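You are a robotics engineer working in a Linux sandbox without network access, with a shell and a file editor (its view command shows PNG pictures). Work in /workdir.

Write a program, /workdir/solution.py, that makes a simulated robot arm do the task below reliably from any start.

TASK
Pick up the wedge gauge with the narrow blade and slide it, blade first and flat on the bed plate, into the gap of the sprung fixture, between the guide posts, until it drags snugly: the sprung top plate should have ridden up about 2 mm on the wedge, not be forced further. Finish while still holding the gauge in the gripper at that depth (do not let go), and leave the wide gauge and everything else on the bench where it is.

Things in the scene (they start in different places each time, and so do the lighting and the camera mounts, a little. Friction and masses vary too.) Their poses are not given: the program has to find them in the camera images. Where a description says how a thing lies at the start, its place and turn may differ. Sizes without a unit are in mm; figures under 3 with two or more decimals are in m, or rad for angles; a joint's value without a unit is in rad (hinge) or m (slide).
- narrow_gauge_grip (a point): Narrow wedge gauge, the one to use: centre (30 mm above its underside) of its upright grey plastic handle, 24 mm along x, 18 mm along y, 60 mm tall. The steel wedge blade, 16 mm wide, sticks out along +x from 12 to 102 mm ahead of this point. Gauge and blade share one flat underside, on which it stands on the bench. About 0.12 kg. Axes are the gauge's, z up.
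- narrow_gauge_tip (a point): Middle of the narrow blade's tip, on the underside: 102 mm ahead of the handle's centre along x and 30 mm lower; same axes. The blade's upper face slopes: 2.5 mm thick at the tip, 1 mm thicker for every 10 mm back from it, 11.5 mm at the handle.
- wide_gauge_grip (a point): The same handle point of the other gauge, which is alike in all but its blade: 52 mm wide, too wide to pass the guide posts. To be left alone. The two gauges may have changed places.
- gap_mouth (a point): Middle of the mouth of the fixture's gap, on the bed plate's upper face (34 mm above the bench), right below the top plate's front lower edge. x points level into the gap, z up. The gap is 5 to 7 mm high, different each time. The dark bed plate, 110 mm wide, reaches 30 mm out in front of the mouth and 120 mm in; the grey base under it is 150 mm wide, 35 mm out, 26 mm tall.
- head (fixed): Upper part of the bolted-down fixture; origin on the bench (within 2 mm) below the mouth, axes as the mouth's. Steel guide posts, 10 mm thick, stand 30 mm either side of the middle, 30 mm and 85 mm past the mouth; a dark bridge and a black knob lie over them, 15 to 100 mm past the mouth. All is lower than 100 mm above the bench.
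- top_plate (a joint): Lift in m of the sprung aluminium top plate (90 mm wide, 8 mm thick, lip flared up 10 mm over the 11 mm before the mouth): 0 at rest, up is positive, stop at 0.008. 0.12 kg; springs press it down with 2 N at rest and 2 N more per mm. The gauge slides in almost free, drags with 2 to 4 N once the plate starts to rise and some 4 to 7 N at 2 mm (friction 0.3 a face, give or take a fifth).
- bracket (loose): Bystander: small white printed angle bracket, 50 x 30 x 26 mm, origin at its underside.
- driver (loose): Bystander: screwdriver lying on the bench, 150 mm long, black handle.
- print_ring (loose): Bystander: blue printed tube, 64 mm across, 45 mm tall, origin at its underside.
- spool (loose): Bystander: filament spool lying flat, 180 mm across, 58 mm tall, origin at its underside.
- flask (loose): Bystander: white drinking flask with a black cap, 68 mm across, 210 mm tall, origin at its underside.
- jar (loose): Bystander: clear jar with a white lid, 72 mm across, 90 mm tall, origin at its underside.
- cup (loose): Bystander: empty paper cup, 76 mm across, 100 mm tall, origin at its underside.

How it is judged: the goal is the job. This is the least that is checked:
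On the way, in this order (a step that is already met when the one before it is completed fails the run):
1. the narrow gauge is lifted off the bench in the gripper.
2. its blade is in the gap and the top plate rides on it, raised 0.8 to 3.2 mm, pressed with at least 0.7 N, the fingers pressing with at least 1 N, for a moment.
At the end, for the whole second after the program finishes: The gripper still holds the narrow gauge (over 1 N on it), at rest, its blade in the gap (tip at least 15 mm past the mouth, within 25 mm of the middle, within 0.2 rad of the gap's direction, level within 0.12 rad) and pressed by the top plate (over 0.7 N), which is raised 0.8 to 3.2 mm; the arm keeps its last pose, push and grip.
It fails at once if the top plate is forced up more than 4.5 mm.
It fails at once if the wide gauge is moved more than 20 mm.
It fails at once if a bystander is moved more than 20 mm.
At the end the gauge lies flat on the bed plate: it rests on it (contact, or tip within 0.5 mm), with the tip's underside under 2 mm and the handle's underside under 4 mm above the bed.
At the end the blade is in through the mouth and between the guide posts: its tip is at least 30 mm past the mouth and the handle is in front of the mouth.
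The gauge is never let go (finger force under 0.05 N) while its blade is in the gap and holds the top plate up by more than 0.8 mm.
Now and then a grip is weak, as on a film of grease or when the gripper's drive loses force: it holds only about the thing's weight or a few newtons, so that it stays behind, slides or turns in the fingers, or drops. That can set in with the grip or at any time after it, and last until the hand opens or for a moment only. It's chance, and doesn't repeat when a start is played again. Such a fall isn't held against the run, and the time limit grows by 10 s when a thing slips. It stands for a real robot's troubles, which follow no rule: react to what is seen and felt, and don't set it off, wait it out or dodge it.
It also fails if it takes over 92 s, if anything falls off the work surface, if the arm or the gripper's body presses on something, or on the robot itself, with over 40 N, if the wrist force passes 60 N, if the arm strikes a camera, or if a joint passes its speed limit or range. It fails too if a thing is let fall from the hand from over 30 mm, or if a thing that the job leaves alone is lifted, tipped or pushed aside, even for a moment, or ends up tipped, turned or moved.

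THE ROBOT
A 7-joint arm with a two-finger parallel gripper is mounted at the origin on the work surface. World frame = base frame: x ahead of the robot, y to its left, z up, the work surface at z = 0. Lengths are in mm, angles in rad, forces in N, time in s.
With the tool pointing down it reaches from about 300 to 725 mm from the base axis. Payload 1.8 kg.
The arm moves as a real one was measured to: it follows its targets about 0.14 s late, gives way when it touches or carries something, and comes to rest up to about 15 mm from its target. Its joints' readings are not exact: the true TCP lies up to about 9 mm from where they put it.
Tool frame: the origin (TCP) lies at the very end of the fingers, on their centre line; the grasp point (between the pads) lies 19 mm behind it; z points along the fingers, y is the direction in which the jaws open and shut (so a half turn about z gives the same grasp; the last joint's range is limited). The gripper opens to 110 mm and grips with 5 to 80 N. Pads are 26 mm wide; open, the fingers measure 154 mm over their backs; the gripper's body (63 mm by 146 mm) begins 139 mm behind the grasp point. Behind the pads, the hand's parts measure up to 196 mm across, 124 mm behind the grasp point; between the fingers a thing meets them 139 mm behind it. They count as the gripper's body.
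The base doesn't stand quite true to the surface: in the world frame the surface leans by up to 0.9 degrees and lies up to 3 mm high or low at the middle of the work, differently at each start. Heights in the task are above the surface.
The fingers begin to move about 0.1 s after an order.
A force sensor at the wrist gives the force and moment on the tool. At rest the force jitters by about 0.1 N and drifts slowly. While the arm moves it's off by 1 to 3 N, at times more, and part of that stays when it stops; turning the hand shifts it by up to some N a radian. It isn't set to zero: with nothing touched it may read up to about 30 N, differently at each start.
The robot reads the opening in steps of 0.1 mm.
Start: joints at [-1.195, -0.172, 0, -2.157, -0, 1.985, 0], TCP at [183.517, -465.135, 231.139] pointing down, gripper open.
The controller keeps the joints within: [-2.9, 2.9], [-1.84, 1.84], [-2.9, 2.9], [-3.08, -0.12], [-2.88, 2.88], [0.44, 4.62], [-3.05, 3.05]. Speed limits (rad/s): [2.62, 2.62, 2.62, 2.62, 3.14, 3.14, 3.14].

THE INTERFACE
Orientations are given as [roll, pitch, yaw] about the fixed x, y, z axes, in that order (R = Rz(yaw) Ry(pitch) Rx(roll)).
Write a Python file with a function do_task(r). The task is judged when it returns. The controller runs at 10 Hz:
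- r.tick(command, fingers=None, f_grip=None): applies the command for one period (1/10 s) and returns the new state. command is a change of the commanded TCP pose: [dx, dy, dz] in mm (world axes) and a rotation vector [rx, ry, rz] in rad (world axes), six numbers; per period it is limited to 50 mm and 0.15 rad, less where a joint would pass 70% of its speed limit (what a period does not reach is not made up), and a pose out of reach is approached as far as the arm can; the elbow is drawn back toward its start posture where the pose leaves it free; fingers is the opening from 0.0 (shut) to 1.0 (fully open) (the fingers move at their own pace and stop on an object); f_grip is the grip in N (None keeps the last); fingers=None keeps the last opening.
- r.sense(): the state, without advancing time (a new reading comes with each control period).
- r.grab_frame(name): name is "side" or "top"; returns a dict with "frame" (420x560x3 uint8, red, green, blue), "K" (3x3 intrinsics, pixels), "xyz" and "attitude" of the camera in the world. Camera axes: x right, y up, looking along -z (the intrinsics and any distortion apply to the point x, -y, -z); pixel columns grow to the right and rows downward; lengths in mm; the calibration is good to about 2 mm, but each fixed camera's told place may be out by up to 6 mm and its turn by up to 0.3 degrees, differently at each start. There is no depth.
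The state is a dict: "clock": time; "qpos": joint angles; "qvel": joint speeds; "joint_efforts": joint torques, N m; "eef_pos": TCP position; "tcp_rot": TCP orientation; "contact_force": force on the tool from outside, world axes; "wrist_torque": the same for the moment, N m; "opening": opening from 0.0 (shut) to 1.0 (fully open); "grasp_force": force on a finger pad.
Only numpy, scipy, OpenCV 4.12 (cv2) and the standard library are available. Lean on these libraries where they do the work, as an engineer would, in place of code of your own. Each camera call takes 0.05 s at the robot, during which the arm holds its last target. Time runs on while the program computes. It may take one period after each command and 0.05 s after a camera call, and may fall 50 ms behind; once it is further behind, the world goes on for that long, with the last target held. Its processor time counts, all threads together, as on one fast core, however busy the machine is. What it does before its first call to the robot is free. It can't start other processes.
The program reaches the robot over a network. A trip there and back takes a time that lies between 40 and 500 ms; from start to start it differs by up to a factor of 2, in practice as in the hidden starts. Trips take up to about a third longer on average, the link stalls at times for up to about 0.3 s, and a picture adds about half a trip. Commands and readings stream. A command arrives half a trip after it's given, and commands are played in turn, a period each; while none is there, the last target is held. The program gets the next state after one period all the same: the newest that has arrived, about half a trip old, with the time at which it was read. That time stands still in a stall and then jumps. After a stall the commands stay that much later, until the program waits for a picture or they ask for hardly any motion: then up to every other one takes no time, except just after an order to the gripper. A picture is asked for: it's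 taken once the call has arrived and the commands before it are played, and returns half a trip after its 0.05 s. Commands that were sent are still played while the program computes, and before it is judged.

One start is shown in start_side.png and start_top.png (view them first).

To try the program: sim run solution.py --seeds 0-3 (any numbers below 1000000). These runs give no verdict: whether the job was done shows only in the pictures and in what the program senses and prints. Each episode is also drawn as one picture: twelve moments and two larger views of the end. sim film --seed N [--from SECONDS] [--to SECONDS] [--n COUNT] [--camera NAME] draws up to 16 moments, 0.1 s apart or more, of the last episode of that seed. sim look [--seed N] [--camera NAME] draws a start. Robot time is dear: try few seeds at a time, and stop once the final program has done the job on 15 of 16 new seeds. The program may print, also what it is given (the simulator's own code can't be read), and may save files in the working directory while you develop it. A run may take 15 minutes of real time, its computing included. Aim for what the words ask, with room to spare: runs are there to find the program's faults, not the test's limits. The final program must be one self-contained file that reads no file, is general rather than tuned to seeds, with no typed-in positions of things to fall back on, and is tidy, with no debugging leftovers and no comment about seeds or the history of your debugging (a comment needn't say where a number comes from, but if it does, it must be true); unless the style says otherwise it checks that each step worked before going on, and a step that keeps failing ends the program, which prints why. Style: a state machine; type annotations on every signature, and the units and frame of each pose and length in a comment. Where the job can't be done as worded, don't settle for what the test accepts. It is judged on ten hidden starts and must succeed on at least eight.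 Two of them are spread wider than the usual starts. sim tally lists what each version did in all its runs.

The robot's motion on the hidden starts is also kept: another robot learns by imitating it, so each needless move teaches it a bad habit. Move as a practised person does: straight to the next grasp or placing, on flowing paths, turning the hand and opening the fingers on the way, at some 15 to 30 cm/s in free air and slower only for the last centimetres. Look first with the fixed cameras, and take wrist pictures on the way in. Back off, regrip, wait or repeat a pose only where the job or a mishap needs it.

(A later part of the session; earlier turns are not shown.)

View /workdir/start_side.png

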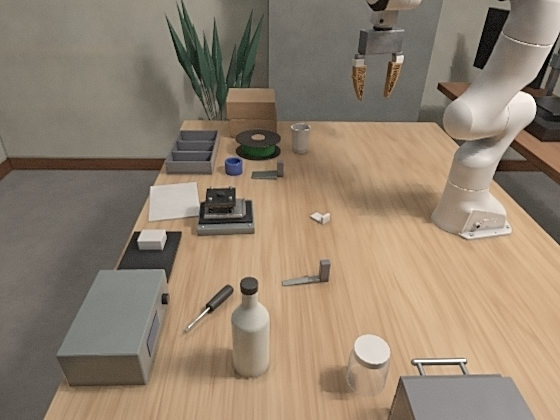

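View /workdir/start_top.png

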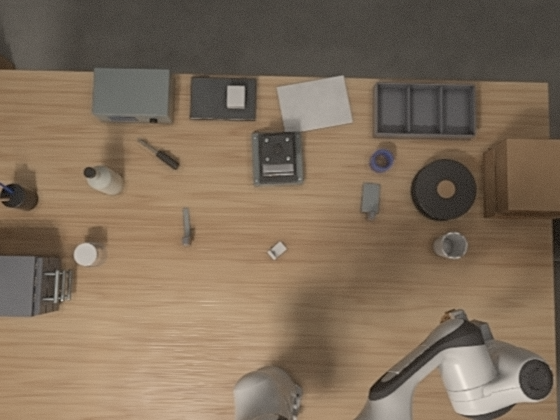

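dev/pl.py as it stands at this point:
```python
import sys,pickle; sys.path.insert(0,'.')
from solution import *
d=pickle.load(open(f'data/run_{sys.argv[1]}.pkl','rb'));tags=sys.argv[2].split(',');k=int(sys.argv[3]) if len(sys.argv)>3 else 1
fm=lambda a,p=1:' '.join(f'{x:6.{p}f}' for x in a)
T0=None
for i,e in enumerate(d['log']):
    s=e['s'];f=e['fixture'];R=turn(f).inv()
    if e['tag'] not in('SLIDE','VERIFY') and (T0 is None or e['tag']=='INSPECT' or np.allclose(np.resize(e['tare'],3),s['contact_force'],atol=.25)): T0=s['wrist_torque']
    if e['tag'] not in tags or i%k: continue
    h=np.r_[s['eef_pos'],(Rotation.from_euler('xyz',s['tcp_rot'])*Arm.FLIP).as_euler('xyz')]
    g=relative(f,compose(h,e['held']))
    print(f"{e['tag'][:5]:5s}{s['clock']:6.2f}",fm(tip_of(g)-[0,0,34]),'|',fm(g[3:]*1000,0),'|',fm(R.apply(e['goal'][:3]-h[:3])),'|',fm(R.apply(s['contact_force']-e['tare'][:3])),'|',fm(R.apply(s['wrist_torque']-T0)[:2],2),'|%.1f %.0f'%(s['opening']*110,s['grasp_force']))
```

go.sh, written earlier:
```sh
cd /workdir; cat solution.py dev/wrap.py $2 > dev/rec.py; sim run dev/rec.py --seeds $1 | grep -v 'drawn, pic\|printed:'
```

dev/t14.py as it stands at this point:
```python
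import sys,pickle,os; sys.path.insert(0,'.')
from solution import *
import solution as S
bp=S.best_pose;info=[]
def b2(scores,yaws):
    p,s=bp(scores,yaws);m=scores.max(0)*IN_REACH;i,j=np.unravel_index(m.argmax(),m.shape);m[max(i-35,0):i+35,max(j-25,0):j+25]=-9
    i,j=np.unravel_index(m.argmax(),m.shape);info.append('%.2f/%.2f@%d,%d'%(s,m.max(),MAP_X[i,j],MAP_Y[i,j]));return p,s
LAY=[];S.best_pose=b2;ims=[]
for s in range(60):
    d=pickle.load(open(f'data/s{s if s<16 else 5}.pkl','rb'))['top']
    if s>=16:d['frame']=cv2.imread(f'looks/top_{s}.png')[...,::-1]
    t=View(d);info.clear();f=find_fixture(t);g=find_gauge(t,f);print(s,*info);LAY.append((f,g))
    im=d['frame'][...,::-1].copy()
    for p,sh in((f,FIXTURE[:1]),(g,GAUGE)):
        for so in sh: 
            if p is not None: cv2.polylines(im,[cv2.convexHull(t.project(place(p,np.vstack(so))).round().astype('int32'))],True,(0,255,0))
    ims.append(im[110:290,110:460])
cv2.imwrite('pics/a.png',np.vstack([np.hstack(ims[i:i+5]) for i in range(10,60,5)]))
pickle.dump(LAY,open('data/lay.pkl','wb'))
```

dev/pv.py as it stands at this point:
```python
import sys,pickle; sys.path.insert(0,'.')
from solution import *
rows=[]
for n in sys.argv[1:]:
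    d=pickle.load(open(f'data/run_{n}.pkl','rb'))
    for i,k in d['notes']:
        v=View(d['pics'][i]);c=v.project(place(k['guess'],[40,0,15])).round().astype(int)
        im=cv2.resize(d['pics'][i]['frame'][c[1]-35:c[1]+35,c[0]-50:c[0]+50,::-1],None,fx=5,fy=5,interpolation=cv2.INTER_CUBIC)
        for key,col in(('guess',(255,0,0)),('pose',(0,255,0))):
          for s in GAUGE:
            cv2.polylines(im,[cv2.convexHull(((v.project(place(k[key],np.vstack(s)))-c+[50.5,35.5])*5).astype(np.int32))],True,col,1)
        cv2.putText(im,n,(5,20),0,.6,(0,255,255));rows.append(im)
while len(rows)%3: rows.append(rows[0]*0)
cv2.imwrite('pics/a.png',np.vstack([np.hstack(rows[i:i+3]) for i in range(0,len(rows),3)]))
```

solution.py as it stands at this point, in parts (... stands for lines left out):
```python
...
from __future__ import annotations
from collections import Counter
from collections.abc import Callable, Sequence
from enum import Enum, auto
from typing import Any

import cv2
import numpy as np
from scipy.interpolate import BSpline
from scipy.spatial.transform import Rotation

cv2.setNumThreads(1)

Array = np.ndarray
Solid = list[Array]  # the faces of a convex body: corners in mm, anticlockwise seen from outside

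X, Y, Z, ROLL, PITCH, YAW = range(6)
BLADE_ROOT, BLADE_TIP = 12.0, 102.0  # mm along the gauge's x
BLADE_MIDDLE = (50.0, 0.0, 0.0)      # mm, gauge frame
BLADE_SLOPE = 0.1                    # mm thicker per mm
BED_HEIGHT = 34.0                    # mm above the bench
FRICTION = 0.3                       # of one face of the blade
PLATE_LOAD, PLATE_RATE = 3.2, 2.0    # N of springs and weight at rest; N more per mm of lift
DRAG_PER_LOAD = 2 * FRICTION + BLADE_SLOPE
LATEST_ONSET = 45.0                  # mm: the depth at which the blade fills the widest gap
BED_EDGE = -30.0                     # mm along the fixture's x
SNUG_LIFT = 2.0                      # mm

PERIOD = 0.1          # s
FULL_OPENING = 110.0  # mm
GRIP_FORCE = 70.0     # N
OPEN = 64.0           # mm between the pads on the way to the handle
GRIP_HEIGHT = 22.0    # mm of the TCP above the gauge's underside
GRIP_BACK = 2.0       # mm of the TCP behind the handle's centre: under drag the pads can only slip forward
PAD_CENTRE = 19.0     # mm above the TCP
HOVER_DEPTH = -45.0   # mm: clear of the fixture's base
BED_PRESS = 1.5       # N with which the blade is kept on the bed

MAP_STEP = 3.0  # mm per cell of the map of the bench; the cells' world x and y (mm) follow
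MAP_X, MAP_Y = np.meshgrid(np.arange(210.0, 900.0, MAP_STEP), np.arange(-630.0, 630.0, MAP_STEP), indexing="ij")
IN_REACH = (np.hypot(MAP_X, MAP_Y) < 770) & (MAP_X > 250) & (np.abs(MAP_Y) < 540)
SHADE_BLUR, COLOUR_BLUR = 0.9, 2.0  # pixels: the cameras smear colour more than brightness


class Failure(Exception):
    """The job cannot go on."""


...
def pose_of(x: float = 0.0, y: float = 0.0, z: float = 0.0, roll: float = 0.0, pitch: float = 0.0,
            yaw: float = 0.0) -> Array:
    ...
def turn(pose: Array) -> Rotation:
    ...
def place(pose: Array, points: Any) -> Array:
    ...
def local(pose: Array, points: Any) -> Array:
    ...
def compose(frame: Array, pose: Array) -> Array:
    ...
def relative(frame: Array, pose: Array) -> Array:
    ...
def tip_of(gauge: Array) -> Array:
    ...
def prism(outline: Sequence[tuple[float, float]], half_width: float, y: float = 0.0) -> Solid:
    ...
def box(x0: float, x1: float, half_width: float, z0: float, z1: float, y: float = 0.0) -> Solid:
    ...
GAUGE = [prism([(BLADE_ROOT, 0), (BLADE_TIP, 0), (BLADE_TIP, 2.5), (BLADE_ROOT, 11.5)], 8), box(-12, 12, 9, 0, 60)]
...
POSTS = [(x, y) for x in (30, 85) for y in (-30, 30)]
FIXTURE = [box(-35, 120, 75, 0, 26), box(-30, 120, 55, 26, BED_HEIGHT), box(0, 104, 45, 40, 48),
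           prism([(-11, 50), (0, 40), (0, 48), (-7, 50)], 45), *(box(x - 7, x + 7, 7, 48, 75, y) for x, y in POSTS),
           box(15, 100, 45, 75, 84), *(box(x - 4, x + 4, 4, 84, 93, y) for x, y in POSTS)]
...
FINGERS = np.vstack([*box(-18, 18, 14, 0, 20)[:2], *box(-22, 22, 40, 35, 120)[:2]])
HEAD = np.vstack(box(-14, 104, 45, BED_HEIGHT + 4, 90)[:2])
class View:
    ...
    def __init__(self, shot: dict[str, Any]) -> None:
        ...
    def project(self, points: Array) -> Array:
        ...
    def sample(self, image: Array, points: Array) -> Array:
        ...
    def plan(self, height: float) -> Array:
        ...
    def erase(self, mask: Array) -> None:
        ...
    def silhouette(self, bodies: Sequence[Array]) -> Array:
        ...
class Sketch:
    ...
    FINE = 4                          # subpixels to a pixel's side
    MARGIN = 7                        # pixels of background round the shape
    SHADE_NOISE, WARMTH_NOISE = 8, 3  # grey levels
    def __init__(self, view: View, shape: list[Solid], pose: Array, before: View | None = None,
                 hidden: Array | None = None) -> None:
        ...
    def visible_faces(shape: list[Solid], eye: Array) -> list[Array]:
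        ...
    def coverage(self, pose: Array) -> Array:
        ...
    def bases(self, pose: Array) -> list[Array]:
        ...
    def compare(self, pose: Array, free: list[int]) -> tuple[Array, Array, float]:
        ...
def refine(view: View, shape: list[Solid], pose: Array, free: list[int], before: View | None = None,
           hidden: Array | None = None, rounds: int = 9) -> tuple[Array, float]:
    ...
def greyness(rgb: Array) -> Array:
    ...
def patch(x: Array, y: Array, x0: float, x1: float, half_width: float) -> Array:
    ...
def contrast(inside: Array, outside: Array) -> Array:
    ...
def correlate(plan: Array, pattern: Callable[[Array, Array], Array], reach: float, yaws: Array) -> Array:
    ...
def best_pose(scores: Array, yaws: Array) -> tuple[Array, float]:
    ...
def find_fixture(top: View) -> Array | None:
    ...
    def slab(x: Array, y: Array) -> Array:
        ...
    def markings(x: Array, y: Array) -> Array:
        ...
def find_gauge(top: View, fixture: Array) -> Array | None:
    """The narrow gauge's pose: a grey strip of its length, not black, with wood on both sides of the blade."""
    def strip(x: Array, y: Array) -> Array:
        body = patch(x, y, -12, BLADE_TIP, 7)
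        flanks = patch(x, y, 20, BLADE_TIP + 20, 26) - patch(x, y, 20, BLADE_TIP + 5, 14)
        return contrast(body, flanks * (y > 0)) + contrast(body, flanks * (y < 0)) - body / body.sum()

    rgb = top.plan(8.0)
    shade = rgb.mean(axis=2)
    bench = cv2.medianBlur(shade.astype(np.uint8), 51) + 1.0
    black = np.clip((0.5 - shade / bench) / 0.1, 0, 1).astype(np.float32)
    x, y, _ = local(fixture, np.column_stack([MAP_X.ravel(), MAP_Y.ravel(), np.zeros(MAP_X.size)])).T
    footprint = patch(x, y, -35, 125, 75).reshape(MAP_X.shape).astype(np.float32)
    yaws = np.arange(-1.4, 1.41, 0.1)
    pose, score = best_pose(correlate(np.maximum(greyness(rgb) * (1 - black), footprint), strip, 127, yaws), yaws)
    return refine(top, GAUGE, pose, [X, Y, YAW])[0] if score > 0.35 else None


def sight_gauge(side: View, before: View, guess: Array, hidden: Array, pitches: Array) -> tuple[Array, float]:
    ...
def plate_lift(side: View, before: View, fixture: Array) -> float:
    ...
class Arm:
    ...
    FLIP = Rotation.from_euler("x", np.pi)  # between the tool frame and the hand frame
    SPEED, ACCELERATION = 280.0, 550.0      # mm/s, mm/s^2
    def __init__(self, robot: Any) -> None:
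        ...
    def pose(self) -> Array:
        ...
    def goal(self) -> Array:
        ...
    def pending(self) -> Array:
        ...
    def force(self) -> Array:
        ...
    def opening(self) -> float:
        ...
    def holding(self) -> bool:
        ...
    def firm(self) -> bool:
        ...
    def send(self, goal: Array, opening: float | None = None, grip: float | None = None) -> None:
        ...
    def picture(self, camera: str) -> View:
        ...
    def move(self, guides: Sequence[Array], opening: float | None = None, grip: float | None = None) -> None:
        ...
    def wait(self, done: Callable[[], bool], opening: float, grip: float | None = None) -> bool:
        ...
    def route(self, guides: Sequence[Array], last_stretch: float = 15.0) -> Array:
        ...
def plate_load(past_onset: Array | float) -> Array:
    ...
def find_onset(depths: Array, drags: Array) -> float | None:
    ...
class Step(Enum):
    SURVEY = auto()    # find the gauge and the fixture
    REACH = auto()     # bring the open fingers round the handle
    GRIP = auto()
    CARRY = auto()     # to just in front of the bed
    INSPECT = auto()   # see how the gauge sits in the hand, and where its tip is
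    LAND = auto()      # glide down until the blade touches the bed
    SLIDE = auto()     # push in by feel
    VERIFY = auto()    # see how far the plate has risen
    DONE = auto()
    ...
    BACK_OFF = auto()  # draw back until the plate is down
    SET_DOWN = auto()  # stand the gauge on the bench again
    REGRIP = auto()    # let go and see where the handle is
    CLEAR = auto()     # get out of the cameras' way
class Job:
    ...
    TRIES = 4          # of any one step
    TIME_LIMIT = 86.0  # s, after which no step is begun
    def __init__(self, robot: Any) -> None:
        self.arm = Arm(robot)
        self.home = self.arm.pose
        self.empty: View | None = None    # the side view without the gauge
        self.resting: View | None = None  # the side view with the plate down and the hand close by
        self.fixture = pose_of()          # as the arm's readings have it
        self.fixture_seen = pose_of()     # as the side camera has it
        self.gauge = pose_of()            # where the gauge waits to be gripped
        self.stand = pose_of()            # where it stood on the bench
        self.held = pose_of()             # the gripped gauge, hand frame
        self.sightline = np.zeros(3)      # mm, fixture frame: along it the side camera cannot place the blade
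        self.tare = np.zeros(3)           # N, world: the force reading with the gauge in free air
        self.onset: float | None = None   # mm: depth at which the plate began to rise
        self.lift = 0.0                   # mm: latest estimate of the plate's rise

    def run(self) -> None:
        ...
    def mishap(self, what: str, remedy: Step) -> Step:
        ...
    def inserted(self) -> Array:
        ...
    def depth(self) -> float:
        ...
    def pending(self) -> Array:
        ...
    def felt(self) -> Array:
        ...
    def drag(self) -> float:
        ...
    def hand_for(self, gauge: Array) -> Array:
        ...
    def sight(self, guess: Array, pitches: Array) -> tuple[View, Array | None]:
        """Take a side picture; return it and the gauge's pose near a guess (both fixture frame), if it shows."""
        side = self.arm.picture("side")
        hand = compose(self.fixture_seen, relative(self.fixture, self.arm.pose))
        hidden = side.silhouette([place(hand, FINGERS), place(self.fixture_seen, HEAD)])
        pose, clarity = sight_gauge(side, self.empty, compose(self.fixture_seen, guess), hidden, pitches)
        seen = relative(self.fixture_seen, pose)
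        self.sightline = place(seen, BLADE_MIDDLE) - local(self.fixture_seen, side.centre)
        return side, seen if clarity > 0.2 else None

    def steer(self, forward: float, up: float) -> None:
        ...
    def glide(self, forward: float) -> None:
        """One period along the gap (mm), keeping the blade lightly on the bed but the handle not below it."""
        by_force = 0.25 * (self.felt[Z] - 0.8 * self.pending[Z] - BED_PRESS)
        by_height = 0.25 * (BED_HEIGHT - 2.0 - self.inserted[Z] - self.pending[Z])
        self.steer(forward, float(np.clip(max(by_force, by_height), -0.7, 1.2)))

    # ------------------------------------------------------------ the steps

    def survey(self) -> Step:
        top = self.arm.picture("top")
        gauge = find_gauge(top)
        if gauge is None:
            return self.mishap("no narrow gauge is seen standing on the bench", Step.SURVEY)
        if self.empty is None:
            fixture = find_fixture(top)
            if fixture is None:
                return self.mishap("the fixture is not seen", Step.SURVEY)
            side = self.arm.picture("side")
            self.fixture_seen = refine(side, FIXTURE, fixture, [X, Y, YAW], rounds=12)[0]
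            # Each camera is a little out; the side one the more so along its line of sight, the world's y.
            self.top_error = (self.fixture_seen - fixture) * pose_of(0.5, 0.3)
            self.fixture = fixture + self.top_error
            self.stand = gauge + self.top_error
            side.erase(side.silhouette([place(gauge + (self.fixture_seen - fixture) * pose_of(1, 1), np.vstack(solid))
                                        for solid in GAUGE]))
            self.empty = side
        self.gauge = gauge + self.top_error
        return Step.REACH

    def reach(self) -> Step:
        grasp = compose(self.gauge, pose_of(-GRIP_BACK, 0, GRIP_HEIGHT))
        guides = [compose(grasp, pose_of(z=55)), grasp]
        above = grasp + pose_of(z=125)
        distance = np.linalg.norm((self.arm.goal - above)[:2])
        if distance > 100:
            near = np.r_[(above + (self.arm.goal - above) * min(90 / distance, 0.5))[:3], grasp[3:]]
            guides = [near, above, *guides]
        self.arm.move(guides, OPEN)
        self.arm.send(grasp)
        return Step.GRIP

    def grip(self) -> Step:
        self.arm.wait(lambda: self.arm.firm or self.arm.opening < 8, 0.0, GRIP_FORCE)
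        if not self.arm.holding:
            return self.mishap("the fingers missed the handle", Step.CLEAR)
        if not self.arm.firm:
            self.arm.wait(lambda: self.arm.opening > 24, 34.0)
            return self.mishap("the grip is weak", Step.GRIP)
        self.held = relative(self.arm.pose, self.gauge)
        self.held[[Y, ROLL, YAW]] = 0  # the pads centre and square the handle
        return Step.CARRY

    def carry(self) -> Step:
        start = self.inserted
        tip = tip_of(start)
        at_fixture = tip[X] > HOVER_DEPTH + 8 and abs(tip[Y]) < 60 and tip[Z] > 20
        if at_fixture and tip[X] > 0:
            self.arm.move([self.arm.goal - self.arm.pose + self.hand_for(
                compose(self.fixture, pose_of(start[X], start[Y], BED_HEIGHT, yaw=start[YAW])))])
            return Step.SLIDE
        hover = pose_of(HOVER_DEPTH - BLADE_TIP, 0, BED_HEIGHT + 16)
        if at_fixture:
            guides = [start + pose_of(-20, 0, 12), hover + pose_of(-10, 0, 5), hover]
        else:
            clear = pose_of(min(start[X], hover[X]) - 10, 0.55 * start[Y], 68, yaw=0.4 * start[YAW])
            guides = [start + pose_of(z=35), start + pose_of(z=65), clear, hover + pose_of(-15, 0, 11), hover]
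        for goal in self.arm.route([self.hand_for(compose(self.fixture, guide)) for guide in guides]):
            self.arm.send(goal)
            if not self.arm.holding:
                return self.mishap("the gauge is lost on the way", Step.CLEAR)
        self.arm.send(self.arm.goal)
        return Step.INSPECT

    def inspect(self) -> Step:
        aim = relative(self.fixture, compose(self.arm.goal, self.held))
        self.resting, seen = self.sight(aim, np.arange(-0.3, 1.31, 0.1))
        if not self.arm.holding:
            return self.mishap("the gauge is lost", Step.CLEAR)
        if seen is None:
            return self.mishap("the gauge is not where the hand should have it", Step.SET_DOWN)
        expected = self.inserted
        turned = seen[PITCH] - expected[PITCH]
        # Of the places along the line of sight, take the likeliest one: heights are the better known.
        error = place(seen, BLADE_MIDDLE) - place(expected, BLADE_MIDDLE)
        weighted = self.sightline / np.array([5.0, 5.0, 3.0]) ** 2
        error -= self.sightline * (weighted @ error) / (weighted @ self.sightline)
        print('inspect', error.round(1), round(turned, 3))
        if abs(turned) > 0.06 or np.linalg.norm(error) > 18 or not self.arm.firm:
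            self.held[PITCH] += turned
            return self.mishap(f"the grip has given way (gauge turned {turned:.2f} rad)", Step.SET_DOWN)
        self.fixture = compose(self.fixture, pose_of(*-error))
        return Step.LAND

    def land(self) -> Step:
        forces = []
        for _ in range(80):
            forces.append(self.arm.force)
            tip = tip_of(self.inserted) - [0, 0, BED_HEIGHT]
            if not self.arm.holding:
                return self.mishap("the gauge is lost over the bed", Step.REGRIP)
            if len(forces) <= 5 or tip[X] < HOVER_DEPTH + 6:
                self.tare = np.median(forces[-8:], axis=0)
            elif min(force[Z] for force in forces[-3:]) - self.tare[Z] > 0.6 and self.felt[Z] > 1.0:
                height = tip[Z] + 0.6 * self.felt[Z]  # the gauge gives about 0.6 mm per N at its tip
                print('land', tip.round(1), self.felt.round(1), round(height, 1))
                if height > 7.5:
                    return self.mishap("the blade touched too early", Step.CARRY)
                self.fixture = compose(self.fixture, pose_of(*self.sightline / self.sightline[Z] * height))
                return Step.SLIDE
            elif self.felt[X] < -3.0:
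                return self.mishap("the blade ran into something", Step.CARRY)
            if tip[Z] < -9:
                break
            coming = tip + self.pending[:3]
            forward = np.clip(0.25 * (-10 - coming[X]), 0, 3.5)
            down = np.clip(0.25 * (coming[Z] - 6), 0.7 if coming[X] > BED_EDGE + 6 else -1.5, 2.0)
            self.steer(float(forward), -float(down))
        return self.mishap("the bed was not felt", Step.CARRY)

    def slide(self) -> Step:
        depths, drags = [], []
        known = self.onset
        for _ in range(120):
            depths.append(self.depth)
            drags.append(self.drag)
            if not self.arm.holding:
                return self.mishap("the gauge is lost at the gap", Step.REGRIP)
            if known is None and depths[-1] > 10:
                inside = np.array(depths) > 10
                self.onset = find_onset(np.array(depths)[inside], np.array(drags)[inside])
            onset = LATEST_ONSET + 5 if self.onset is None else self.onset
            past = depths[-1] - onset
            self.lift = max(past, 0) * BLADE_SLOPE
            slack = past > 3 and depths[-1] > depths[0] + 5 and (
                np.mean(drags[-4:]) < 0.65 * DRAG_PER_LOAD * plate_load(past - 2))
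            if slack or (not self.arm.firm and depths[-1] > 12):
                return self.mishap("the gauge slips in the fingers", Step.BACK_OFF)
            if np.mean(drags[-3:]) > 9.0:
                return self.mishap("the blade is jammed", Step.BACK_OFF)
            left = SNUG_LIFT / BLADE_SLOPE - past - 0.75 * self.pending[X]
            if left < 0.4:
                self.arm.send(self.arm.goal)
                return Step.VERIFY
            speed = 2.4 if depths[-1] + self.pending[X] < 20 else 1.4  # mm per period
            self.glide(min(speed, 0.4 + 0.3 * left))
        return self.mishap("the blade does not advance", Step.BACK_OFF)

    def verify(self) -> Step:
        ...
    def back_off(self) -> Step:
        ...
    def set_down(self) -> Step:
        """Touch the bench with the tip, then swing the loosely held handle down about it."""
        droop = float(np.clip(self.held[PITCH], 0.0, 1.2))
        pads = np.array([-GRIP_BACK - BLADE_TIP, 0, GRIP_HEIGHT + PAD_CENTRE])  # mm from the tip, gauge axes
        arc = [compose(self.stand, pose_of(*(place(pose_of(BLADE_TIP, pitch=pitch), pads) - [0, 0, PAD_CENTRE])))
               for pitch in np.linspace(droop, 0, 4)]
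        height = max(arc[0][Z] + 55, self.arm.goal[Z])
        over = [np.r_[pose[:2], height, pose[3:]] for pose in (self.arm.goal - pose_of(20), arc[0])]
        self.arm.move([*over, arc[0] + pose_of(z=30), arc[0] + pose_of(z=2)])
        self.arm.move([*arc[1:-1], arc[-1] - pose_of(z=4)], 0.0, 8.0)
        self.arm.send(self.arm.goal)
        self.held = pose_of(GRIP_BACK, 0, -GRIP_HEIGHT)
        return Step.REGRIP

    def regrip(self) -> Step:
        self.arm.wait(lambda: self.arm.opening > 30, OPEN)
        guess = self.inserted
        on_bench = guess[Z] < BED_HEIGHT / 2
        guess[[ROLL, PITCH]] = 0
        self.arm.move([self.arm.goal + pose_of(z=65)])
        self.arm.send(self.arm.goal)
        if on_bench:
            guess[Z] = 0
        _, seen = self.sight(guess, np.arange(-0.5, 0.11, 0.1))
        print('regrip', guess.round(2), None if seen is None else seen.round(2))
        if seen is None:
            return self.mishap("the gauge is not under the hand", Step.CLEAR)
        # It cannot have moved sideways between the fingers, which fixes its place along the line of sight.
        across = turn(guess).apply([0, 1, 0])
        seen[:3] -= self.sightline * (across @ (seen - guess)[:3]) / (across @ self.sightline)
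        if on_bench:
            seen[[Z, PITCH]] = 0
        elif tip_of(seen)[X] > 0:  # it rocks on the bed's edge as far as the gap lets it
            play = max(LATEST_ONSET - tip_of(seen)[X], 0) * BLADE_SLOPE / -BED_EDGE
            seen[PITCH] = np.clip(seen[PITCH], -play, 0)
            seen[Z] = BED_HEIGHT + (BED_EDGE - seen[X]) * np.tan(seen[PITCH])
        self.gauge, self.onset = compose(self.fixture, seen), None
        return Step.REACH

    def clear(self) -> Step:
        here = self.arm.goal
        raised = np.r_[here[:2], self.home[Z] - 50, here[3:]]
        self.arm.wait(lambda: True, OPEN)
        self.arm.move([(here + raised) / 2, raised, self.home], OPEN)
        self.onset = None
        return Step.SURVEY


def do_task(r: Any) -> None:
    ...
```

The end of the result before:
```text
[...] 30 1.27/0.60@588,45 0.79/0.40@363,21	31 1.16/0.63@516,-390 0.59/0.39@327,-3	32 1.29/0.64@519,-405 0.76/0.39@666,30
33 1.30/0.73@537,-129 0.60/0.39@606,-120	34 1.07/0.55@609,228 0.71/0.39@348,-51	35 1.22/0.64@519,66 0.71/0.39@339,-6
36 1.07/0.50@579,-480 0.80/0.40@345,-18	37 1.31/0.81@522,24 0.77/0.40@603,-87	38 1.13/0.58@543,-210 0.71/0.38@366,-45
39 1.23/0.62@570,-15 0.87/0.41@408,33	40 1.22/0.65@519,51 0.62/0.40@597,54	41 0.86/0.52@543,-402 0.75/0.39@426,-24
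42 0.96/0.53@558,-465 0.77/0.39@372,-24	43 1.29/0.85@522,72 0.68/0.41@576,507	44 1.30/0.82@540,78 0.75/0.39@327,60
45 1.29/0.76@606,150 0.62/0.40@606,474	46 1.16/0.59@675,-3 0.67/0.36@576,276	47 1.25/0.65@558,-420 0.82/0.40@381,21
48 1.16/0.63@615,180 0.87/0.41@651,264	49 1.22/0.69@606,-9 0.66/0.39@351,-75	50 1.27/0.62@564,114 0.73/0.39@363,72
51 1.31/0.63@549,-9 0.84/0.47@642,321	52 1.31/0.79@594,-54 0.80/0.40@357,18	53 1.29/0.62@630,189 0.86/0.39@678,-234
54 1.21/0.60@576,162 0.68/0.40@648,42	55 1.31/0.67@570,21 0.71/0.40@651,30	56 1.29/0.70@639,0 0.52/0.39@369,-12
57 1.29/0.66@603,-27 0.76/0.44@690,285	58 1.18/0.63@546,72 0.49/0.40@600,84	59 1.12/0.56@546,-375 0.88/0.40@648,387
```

```bash
cd /workdir; python - <<'E'
s=open('solution.py').read()
def rep(a,b):
    global s
    assert s.count(a)==1,a
    s=s.replace(a,b)
rep('''    pose, score = best_pose(correlate(np.maximum(greyness(rgb) * (1 - black), footprint), strip, 127, yaws), yaws)
    return refine(top, GAUGE, pose, [X, Y, YAW])[0] if score > 0.35 else None
''','''    grey = np.maximum(greyness(rgb) * (1 - black), footprint)
    scores = correlate(grey, strip, 127, yaws)
    spine = np.outer(np.arange(0.0, 93.0, 3.0), [1, 0, 0])  # mm, gauge frame
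    options = []
    for _ in range(4):  # a short thing can score well too, but it is not grey from end to end
        pose, score = best_pose(scores, yaws)
        scores[:, np.hypot(MAP_X - pose[X], MAP_Y - pose[Y]) < 60] = 0
        cells = (place(pose, spine)[:, :2] - [MAP_X[0, 0], MAP_Y[0, 0]]) / MAP_STEP
        options.append((score + np.percentile(map_coordinates(grey, cells.T, order=1), 20), pose))
    score, pose = max(options, key=lambda option: option[0])
    return refine(top, GAUGE, pose, [X, Y, YAW])[0] if score > 0.6 else None
''')
rep('from scipy.spatial','from scipy.ndimage import map_coordinates\nfrom scipy.spatial')
rep('OPEN = 64.0 ','OPEN = 60.0 ')
rep('GRIP_BACK = 2.0       # mm of the TCP behind the handle\'s centre: under drag the pads can only slip forward\n','')
s=s.replace('pose_of(-GRIP_BACK, 0, GRIP_HEIGHT)','pose_of(z=GRIP_HEIGHT)').replace('-GRIP_BACK - BLADE_TIP','-BLADE_TIP').replace('pose_of(GRIP_BACK, 0, -GRIP_HEIGHT)','pose_of(z=-GRIP_HEIGHT)')
rep('clarity > 0.2','clarity > 0.1')
rep('TRIES = 4 ','TRIES = 5 ')
rep('''        self.gauge = pose_of()            # where''','''        self.top_error = pose_of()        # mm, world: to be added to what the top camera sees
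        self.gauge = pose_of()            # where''')
rep('''        self.sightline = np''','''        self.turned = 0.0                 # rad of pitch by which it was seen to have turned in the pads
        self.doubts = 0                   # signs since the last grip that it gave way
        self.sightline = np''')
a=s.index('    def survey(');b=s.index('    def reach(')
s=s[:a]+'''    def survey(self) -> Step:
        top = self.arm.picture("top")
        first = self.empty is None
        fixture = find_fixture(top) if first else self.fixture
        if fixture is None:
            return self.mishap("the fixture is not seen", Step.SURVEY)
        gauge = find_gauge(top, fixture)
        if gauge is None:
            return self.mishap("no narrow gauge is seen standing on the bench", Step.SURVEY)
        if first:
            self.empty = self.arm.picture("side")
            self.fixture_seen = refine(self.empty, FIXTURE, fixture, [X, Y, YAW], rounds=12)[0]
            discord = pose_of(*(self.fixture_seen - fixture)[:2])
            self.empty.erase(self.empty.silhouette([place(gauge + discord, np.vstack(solid)) for solid in GAUGE]))
            # Each camera is a little out; the side one more so along its line of sight, the world's y.
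            self.top_error = discord * pose_of(0.5, 0.3)
            self.fixture, self.stand = fixture + self.top_error, gauge + self.top_error
        self.gauge = gauge + self.top_error
        return Step.REACH

'''+s[b:]
rep('''        return Step.CARRY

    def carry''','''        self.doubts, self.onset = 0, None
        return Step.CARRY

    def carry''')
rep('''                return self.mishap("the gauge is lost on the way", Step.CLEAR)
''','''                return self.mishap("the gauge is lost on the way", Step.CLEAR)
            if not self.arm.firm:
                self.doubts = max(self.doubts, 1)
''')
a=s.index('        expected = self.inserted');b=s.index('    def slide(')
s=s[:a]+'''        expected = self.inserted
        self.turned = seen[PITCH] - expected[PITCH] - BLADE_TILT_BIAS
        # Heights are well known from the arm, so what is amiss in the picture is put down to x and y.
        error = place(seen, BLADE_MIDDLE) - place(expected, BLADE_MIDDLE)
        error -= self.sightline * error[Z] / self.sightline[Z]
        print('inspect', error.round(1), round(self.turned, 3), self.doubts)
        if (abs(self.turned) > (0.04 if self.doubts else 0.1) or np.linalg.norm(error) > 28
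                or self.doubts > 1 or not self.arm.firm):
            self.held[PITCH] += self.turned
            return self.mishap(f"the grip has given way (gauge turned {self.turned:.2f} rad)", Step.SET_DOWN)
        self.fixture = compose(self.fixture, pose_of(*-error))
        return Step.LAND

    def land(self) -> Step:
        forces = []
        for _ in range(80):
            forces.append(self.arm.force)
            tip = tip_of(self.inserted) - [0, 0, BED_HEIGHT]  # mm from the mouth, fixture axes
            if not self.arm.holding:
                return self.mishap("the gauge is lost over the bed", Step.REGRIP)
            if not self.arm.firm:
                return self.doubt("the grip gave way over the bed")
            if len(forces) <= 5 or tip[X] < HOVER_DEPTH + 6:
                self.tare = np.median(forces[-8:], axis=0)
            elif min(force[Z] for force in forces[-3:]) - self.tare[Z] > 0.6 and self.felt[Z] > 1.0:
                return self.touch_down(tip[Z] + 0.3 * self.felt[Z])  # the tip gives about 0.3 mm per N
            elif max(turn(self.fixture).inv().apply(np.array(forces[-2:]) - self.tare)[:, X]) < -3.0:
                return self.doubt("the blade ran into something")
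            if tip[Z] < -9:
                break
            coming = tip + self.pending[:3]
            forward = np.clip(0.25 * (-10 - coming[X]), 0, 3.5)
            down = np.clip(0.25 * (coming[Z] - 5), 0.7 if coming[X] > BED_EDGE + 6 else -1.5, 2.0)
            self.steer(float(forward), -float(down))
        return self.doubt("the bed was not felt")

    def doubt(self, what: str) -> Step:
        """Go back for another look at the gauge in the hand."""
        self.doubts += 1
        return self.mishap(what, Step.CARRY)

    def touch_down(self, height: float) -> Step:
        """Take in that the tip met the bed at what was thought to be this height (mm) above it."""
        print('land', round(height, 1))
        if height > 8.0:
            return self.doubt("the blade touched too early")
        # An early touch together with a drooping look means that the gauge has turned in the pads.
        droop = (2 * height / BLADE_TIP + self.turned) / 3
        droop -= np.clip(droop, -0.03, 0.03)
        self.held[PITCH] += droop
        self.fixture = compose(self.fixture, pose_of(*self.sightline / self.sightline[Z] * (height - droop * BLADE_TIP)))
        return Step.SLIDE

'''+s[b:]
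rep('''SHADE_BLUR, COLOUR_BLUR = 0.9''','''BLADE_TILT_BIAS = 0.035  # rad: the blade's flank mirrors the wood, so mostly its sloping top shows from the side
SHADE_BLUR, COLOUR_BLUR = 0.9''')
rep('''        self.gauge, self.onset = compose(self.fixture, seen), None
''','''        self.gauge = compose(self.fixture, seen)
''')
rep('''        self.arm.wait(lambda: True, OPEN)
        self.arm.move([(here + raised) / 2, raised, self.home], OPEN)
        self.onset = None
''','''        self.arm.move([(here + raised) / 2, raised, self.home], OPEN)
''')
open('solution.py','w').write(s)
E
sed -i 's/^S.best_pose=b2.*/&/; s/print(s,\*info)/print(s,None if g is None else np.abs(g-OLD[s][1]).max().round(1),end=" | ")/; s/^LAY=\[\];/OLD=pickle.load(open("data\/lay.pkl","rb"));LAY=[];/' dev/t14.py; sed 's/^    return refine(top, GAUGE, pose/    print(np.round(sorted(o[0] for o in options)[:-3:-1],2),end=" ")\n&/' solution.py > dev/sol_dbg.py; sed -i 's/from solution import/from dev.sol_dbg import/; s/import solution as S/import dev.sol_dbg as S/' dev/t14.py; OPENBLAS_NUM_THREADS=1 python dev/t14.py; echo; bash dev/go.sh 8-13
```

```text
[1.79 1.  ] 0 0.0 | [1.79 0.39] 1 0.0 | [1.84 0.4 ] 2 0.0 | [1.59 0.39] 3 0.0 | [1.58 0.39] 4 0.0 | [1.62 1.02] 5 0.0 | [1.25 0.39] 6 0.0 | [1.81 0.86] 7 0.0 | [1.75 0.39] 8 0.0 | [1.6  0.39] 9 0.0 | [1.63 0.98] 10 0.0 | [1.3  0.39] 11 0.0 | [1.84 0.41] 12 0.0 | [1.82 0.97] 13 0.0 | [1.89 0.43] 14 0.0 | [1.69 0.4 ] 15 0.0 | [1.84 0.39] 16 0.0 | [1.29 0.79] 17 0.0 | [1.76 0.4 ] 18 0.0 | [1.43 0.39] 19 0.0 | [1.84 0.39] 20 0.0 | [1.8  0.42] 21 0.0 | [1.81 0.93] 22 0.0 | [1.81 0.51] 23 0.0 | [1.74 0.4 ] 24 0.0 | [1.51 0.39] 25 0.0 | [1.5  0.39] 26 0.0 | [1.86 1.18] 27 0.0 | [1.84 0.41] 28 0.0 | [1.78 0.41] 29 0.0 | [1.79 0.4 ] 30 0.0 | [1.24 0.39] 31 0.0 | [1.68 0.39] 32 0.0 | [1.14 0.39] 33 0.0 | [1.56 0.39] 34 0.0 | [1.47 0.39] 35 0.0 | [1.74 0.98] 36 0.0 | [1.71 0.4 ] 37 0.0 | [1.59 0.38] 38 0.0 | [1.87 0.43] 39 0.0 | [1.41 0.4 ] 40 0.0 | [1.62 0.4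 ] 41 0.0 | [1.75 0.39] 42 0.0 | [1.54 0.41] 43 0.0 | [1.65 0.39] 44 0.0 | [1.27 0.4 ] 45 0.0 | [1.51 0.37] 46 0.0 | [1.8 0.4] 47 0.0 | [1.87 0.9 ] 48 0.0 | [1.45 0.39] 49 0.0 | [1.57 0.39] 50 0.0 | [1.83 0.86] 51 0.0 | [1.8 0.4] 52 0.0 | [1.86 0.41] 53 0.0 | [1.33 0.4 ] 54 0.0 | [1.58 0.4 ] 55 0.0 | [1.12 0.39] 56 0.0 | [1.69 0.68] 57 0.0 | [1.07 0.4 ] 58 0.0 | [1.88 0.92] 59 0.0 | 
seed 8: ran (18.62 s, 1.02 s of it while the program computed)
  peaks (forces smoothed over 0.04 s; joint_speed as a share of its limit): {'wrist_N': 7.71, 'joint_speed': 0.23}
      clarity 0.34 inspect [ -5.7 -12.9   0. ] 0.033 0
    land -1.0
    Plate lift 1.8 mm (0.9 seen, 1.8 by travel, 3.1 by drag) at depth 49 mm
    log 526973 lag 6.8 end [-53.21   -1.299  35.298  -0.004   0.017   0.002] [-7.5 -0.1  3. ]
seed 9: ran (19.0 s, 1.18 s of it while the program computed)
  peaks (forces smoothed over 0.04 s; joint_speed as a share of its limit): {'wrist_N': 6.0, 'joint_speed': 0.22}
      clarity 0.77 inspect [ 5.5 -0.3  0. ] 0.008 0
    land -2.4
    Plate lift 2.2 mm (2.2 seen, 2.1 by travel, 2.2 by drag) at depth 70 mm
    log 440140 lag 5.1 end [-32.49   -1.431  34.108  -0.003   0.012   0.   ] [-6.  -0.3  2. ]
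seed 10: ran (18.65 s, 1.09 s of it while the program computed)
  peaks (forces smoothed over 0.04 s; joint_speed as a share of its limit): {'wrist_N': 6.9, 'joint_speed': 0.28}
      clarity 0.25 inspect [-2.6 -4.6  0. ] 0.025 0
    land 1.6
    Plate lift 1.9 mm (1.3 seen, 1.9 by travel, 2.6 by drag) at depth 57 mm
    log 7729 lag 6.7 end [-45.079  -2.002  34.193  -0.009   0.014   0.002] [-6.8 -0.   3. ]
seed 11: ran (30.6 s, 2.12 s of it while the program computed)
  peaks (forces smoothed over 0.04 s; joint_speed as a share of its limit): {'wrist_N': 6.66, 'joint_speed': 0.25}
      clarity 0.25 inspect [  2.4 -13.4   0. ] -0.006 0
    land -1.2
    Plate lift 1.3 mm (0.5 seen, 1.9 by travel, 1.3 by drag) at depth 47 mm
    16.8 s: the gauge is not snug; next BACK_OFF
      clarity 0.08 regrip [-68.43   2.45  33.49   0.     0.     0.02] None
    22.8 s: the gauge is not under the hand; next CLEAR
    26.7 s: no narrow gauge is seen standing on the bench; next SURVEY
    27.5 s: no narrow gauge is seen standing on the bench; next SURVEY
    28.2 s: no narrow gauge is seen standing on the bench; next SURVEY
    28.9 s: no narrow gauge is seen standing on the bench; next SURVEY
    Stopped: SURVEY was tried 5 times and the job is still not done
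    log 849656 lag 5.9 end [-211.311 -618.449  205.203   -0.008   -0.008   -0.871] [0.  0.1 1. ]
seed 12: ran (20.12 s, 1.47 s of it while the program computed)
  peaks (forces smoothed over 0.04 s; joint_speed as a share of its limit): {'wrist_N': 6.24, 'joint_speed': 0.23}
      clarity 0.84 inspect [ 6.6 -6.8  0. ] -0.037 0
    land -3.2
    Plate lift 1.9 mm (1.4 seen, 1.9 by travel, 2.1 by drag) at depth 59 mm
    log 764329 lag 6.6 end [-43.022   0.647  35.428  -0.003   0.013   0.   ] [-6.  -0.2  2.5]
seed 13: ran (21.6 s, 0.92 s of it while the program computed)
  peaks (forces smoothed over 0.04 s; joint_speed as a share of its limit): {'wrist_N': 6.71, 'joint_speed': 0.31}
      clarity 0.82 inspect [ 4.8 -5.2  0. ] 0.041 0
    land -1.5
    Plate lift 2.0 mm (1.7 seen, 2.0 by travel, 2.9 by drag) at depth 61 mm
    log 414100 lag 8.1 end [-40.754   0.233  34.732  -0.001   0.017  -0.   ] [-7.1 -0.3  2.8]
6 run
```

```bash
cd /workdir; python dev/pl.py 849656 SLIDE,BACK_OFF 2; cat > dev/t15.py <<'E'
import sys,pickle,glob; sys.path.insert(0,'.')
from solution import *
rows=[];L=[]
for n in ('33665','425677','749286','364887','292207','526973','7729','849656','764329','414100'):
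    d=pickle.load(open(f'data/run_{n}.pkl','rb'))
    i,k=[x for x in d['notes'] if len(x[1]['pitches'])>10][-1]
    e=View(d['pics'][1]);f=refine(e,FIXTURE,find_fixture(View(d['pics'][0])),[X,Y,YAW],rounds=12)[0]
    a,b=View(d['pics'][i]),View(d['pics'][i+1]);L.append((n,d['pics'][i],d['pics'][i+1],f))
    x,z=np.meshgrid(np.arange(-25,115,.33),np.arange(70,22,-.33))
    P=place(f,np.c_[x.ravel(),0*x.ravel()+45,z.ravel()]).reshape(*x.shape,3)
    ims=[cv2.remap(v.rgb,v.project(P).astype('float32'),None,cv2.INTER_CUBIC)[...,::-1] for v in(a,b)]
    ims.append(128+2*(ims[1]-ims[0]));im=np.hstack(ims).clip(0,255).astype('uint8').copy()
    for zz in(35,53): im[int((70-zz)*3),::6]=(0,255,0)
    cv2.putText(im,n+' %.1f'%plate_lift(b,a,f),(5,20),0,.6,(0,255,255));rows.append(im)
cv2.imwrite('pics/b.png',np.vstack(rows));pickle.dump(L,open('data/lifts.pkl','wb'))
E
python dev/t15.py; python dev/pv.py 849656
```

View /workdir/pics/b.png

View /workdir/pics/a.png

```text
SLIDE 12.07  -11.2    1.7   -0.6 |      3      2      0 |    6.5    2.5   -4.3 |   -0.5    0.2    2.0 |  -0.05   0.00 |15.7 70
SLIDE 12.28  -10.5    2.0   -0.6 |      3      1      0 |   10.7    1.6   -2.3 |   -0.7   -0.1    2.9 |  -0.06   0.01 |15.7 70
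SLIDE 12.45  -10.0    2.3   -0.6 |      3     -1      0 |   14.9    0.9   -1.2 |   -0.9    0.1    3.1 |  -0.03   0.05 |15.7 70
SLIDE 12.68   -6.4    2.1   -0.4 |      4     -2     -2 |   16.2    0.5   -0.9 |   -0.8    0.1    1.4 |   0.00   0.05 |15.7 70
SLIDE 12.88   -0.7    1.6   -0.2 |      5     -4     -7 |   15.3    0.3   -1.8 |   -0.5    0.5    1.6 |  -0.01   0.06 |15.7 70
SLIDE 13.07    4.9    1.5   -0.0 |      7     -6    -11 |   14.7   -0.3   -2.0 |   -0.9   -0.2    1.9 |  -0.02   0.08 |15.7 70
SLIDE 13.29   10.7    1.5    0.1 |      7     -8    -14 |   12.7   -1.0   -1.6 |   -0.9   -0.1    2.6 |  -0.01   0.12 |15.7 70
SLIDE 13.49   15.2    1.3    0.2 |      6     -7    -17 |   10.9   -1.6   -1.0 |   -0.6   -0.2    2.7 |  -0.00   0.12 |15.7 70
SLIDE 13.68   18.8    0.9    0.2 |      5     -5    -19 |   10.1   -2.0   -1.0 |   -0.6    0.4    2.2 |   0.01   0.11 |15.7 70
SLIDE 13.82   20.9    0.7    0.2 |      3     -4    -20 |   10.8   -2.3   -1.2 |   -1.2    0.3    2.3 |   0.02   0.09 |15.7 70
SLIDE 14.08   24.4    0.3    0.1 |      2     -1    -17 |   10.0   -2.0   -1.4 |   -0.9    0.5    2.2 |   0.02   0.11 |15.7 70
SLIDE 14.29   26.9    0.0    0.1 |      1      0    -14 |   10.2   -1.7   -1.4 |   -1.5    0.6    2.9 |   0.09   0.38 |15.7 70
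SLIDE 14.46   27.2    0.0   -0.1 |     -2      4    -10 |   12.7   -1.5   -1.0 |   -2.2    0.4    3.2 |   0.06   0.57 |15.7 70
SLIDE 14.68   28.1    0.0   -0.2 |     -3      7     -7 |   14.6   -1.2   -0.8 |   -3.1    0.4    3.5 |   0.06   0.66 |15.7 70
SLIDE 14.89   30.3   -0.2   -0.2 |     -4      8     -4 |   15.0   -0.8   -0.5 |   -3.2    0.7    3.0 |   0.08   0.75 |15.7 70
SLIDE 15.07   32.4   -0.4   -0.2 |     -5      9     -3 |   15.8   -0.6   -0.4 |   -3.4    0.2    3.1 |   0.08   0.81 |15.7 70
SLIDE 15.28   34.6   -0.6   -0.1 |     -6      9     -2 |   16.4   -0.2   -0.2 |   -3.5    0.2    2.7 |   0.06   0.87 |15.7 70
SLIDE 15.44   36.2   -0.8   -0.2 |     -6      9     -1 |   17.5    0.1    0.0 |   -3.6    0.1    2.7 |   0.09   0.92 |15.7 70
SLIDE 15.68   38.0   -0.9   -0.2 |     -6     10     -1 |   18.5    0.5    0.2 |   -3.8    0.5    2.9 |   0.09   1.00 |15.7 70
SLIDE 15.87   40.0   -1.0   -0.2 |     -7     10      0 |   19.2    0.8    0.6 |   -4.0    0.1    2.9 |   0.09   1.06 |15.7 70
SLIDE 16.07   42.3   -1.2   -0.2 |     -7     10      1 |   18.6    1.1    0.9 |   -4.6    0.5    2.8 |   0.07   1.12 |15.7 70
BACK_ 17.38   47.4   -1.4   -0.2 |     -8     10      2 |   14.1    1.5    0.9 |   -5.0    0.1    2.4 |   0.06   1.27 |15.7 70
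BACK_ 17.60   47.4   -1.4   -0.2 |     -8     10      2 |    8.1    1.9    1.4 |   -4.8    0.2    2.4 |   0.06   1.27 |15.7 70
BACK_ 17.84   47.4   -1.3   -0.2 |     -8     10      2 |    3.7    2.2    1.6 |   -4.5   -0.6    2.1 |  -0.16   1.12 |15.7 70
BACK_ 18.04   47.3   -1.2   -0.2 |     -8     10      2 |    0.8    2.3    1.7 |   -3.6   -1.1    1.8 |  -0.36   0.85 |15.7 70
BACK_ 18.23   47.2   -1.2   -0.3 |     -8     10      2 |   -1.1    2.4    1.7 |   -2.7   -1.1    1.6 |  -0.41   0.46 |15.7 70
BACK_ 18.44   47.2   -1.2   -0.4 |     -8     10      2 |   -3.8    2.6    1.7 |   -1.7   -1.4    1.6 |  -0.45   0.17 |15.7 70
BACK_ 18.54   47.1   -1.2   -0.5 |     -8     10      2 |   -7.2    2.9    1.9 |   -1.9   -1.7    3.6 |  -0.59   0.24 |15.7 70
BACK_ 18.84   47.1   -1.1   -0.4 |     -8      9      3 |  -10.4    3.1    3.0 |   -1.3   -2.2    4.6 |  -0.82   0.10 |15.7 70
BACK_ 19.06   47.2   -1.1   -0.1 |     -6      4      3 |  -13.4    3.3    4.0 |    0.3   -2.2    3.6 |  -0.80  -0.21 |15.7 70
BACK_ 19.25   47.3   -1.1    0.3 |     -4     -0      3 |  -16.2    3.5    4.5 |    1.7   -2.3    2.6 |  -0.81  -0.55 |15.7 70
BACK_ 19.36   47.2   -1.0    0.4 |     -3     -2      3 |  -19.1    3.7    4.3 |    2.4   -2.1    2.1 |  -0.80  -0.72 |15.7 70
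BACK_ 19.62   46.0    0.0    0.7 |     -1     -6      6 |  -20.9    3.1    4.3 |    2.9   -1.6    1.8 |  -0.54  -0.81 |15.7 70
BACK_ 19.82   43.2    1.8    0.6 |     -1     -7     10 |  -20.9    1.9    4.4 |    3.1   -1.3    1.1 |  -0.36  -0.80 |15.7 70
```

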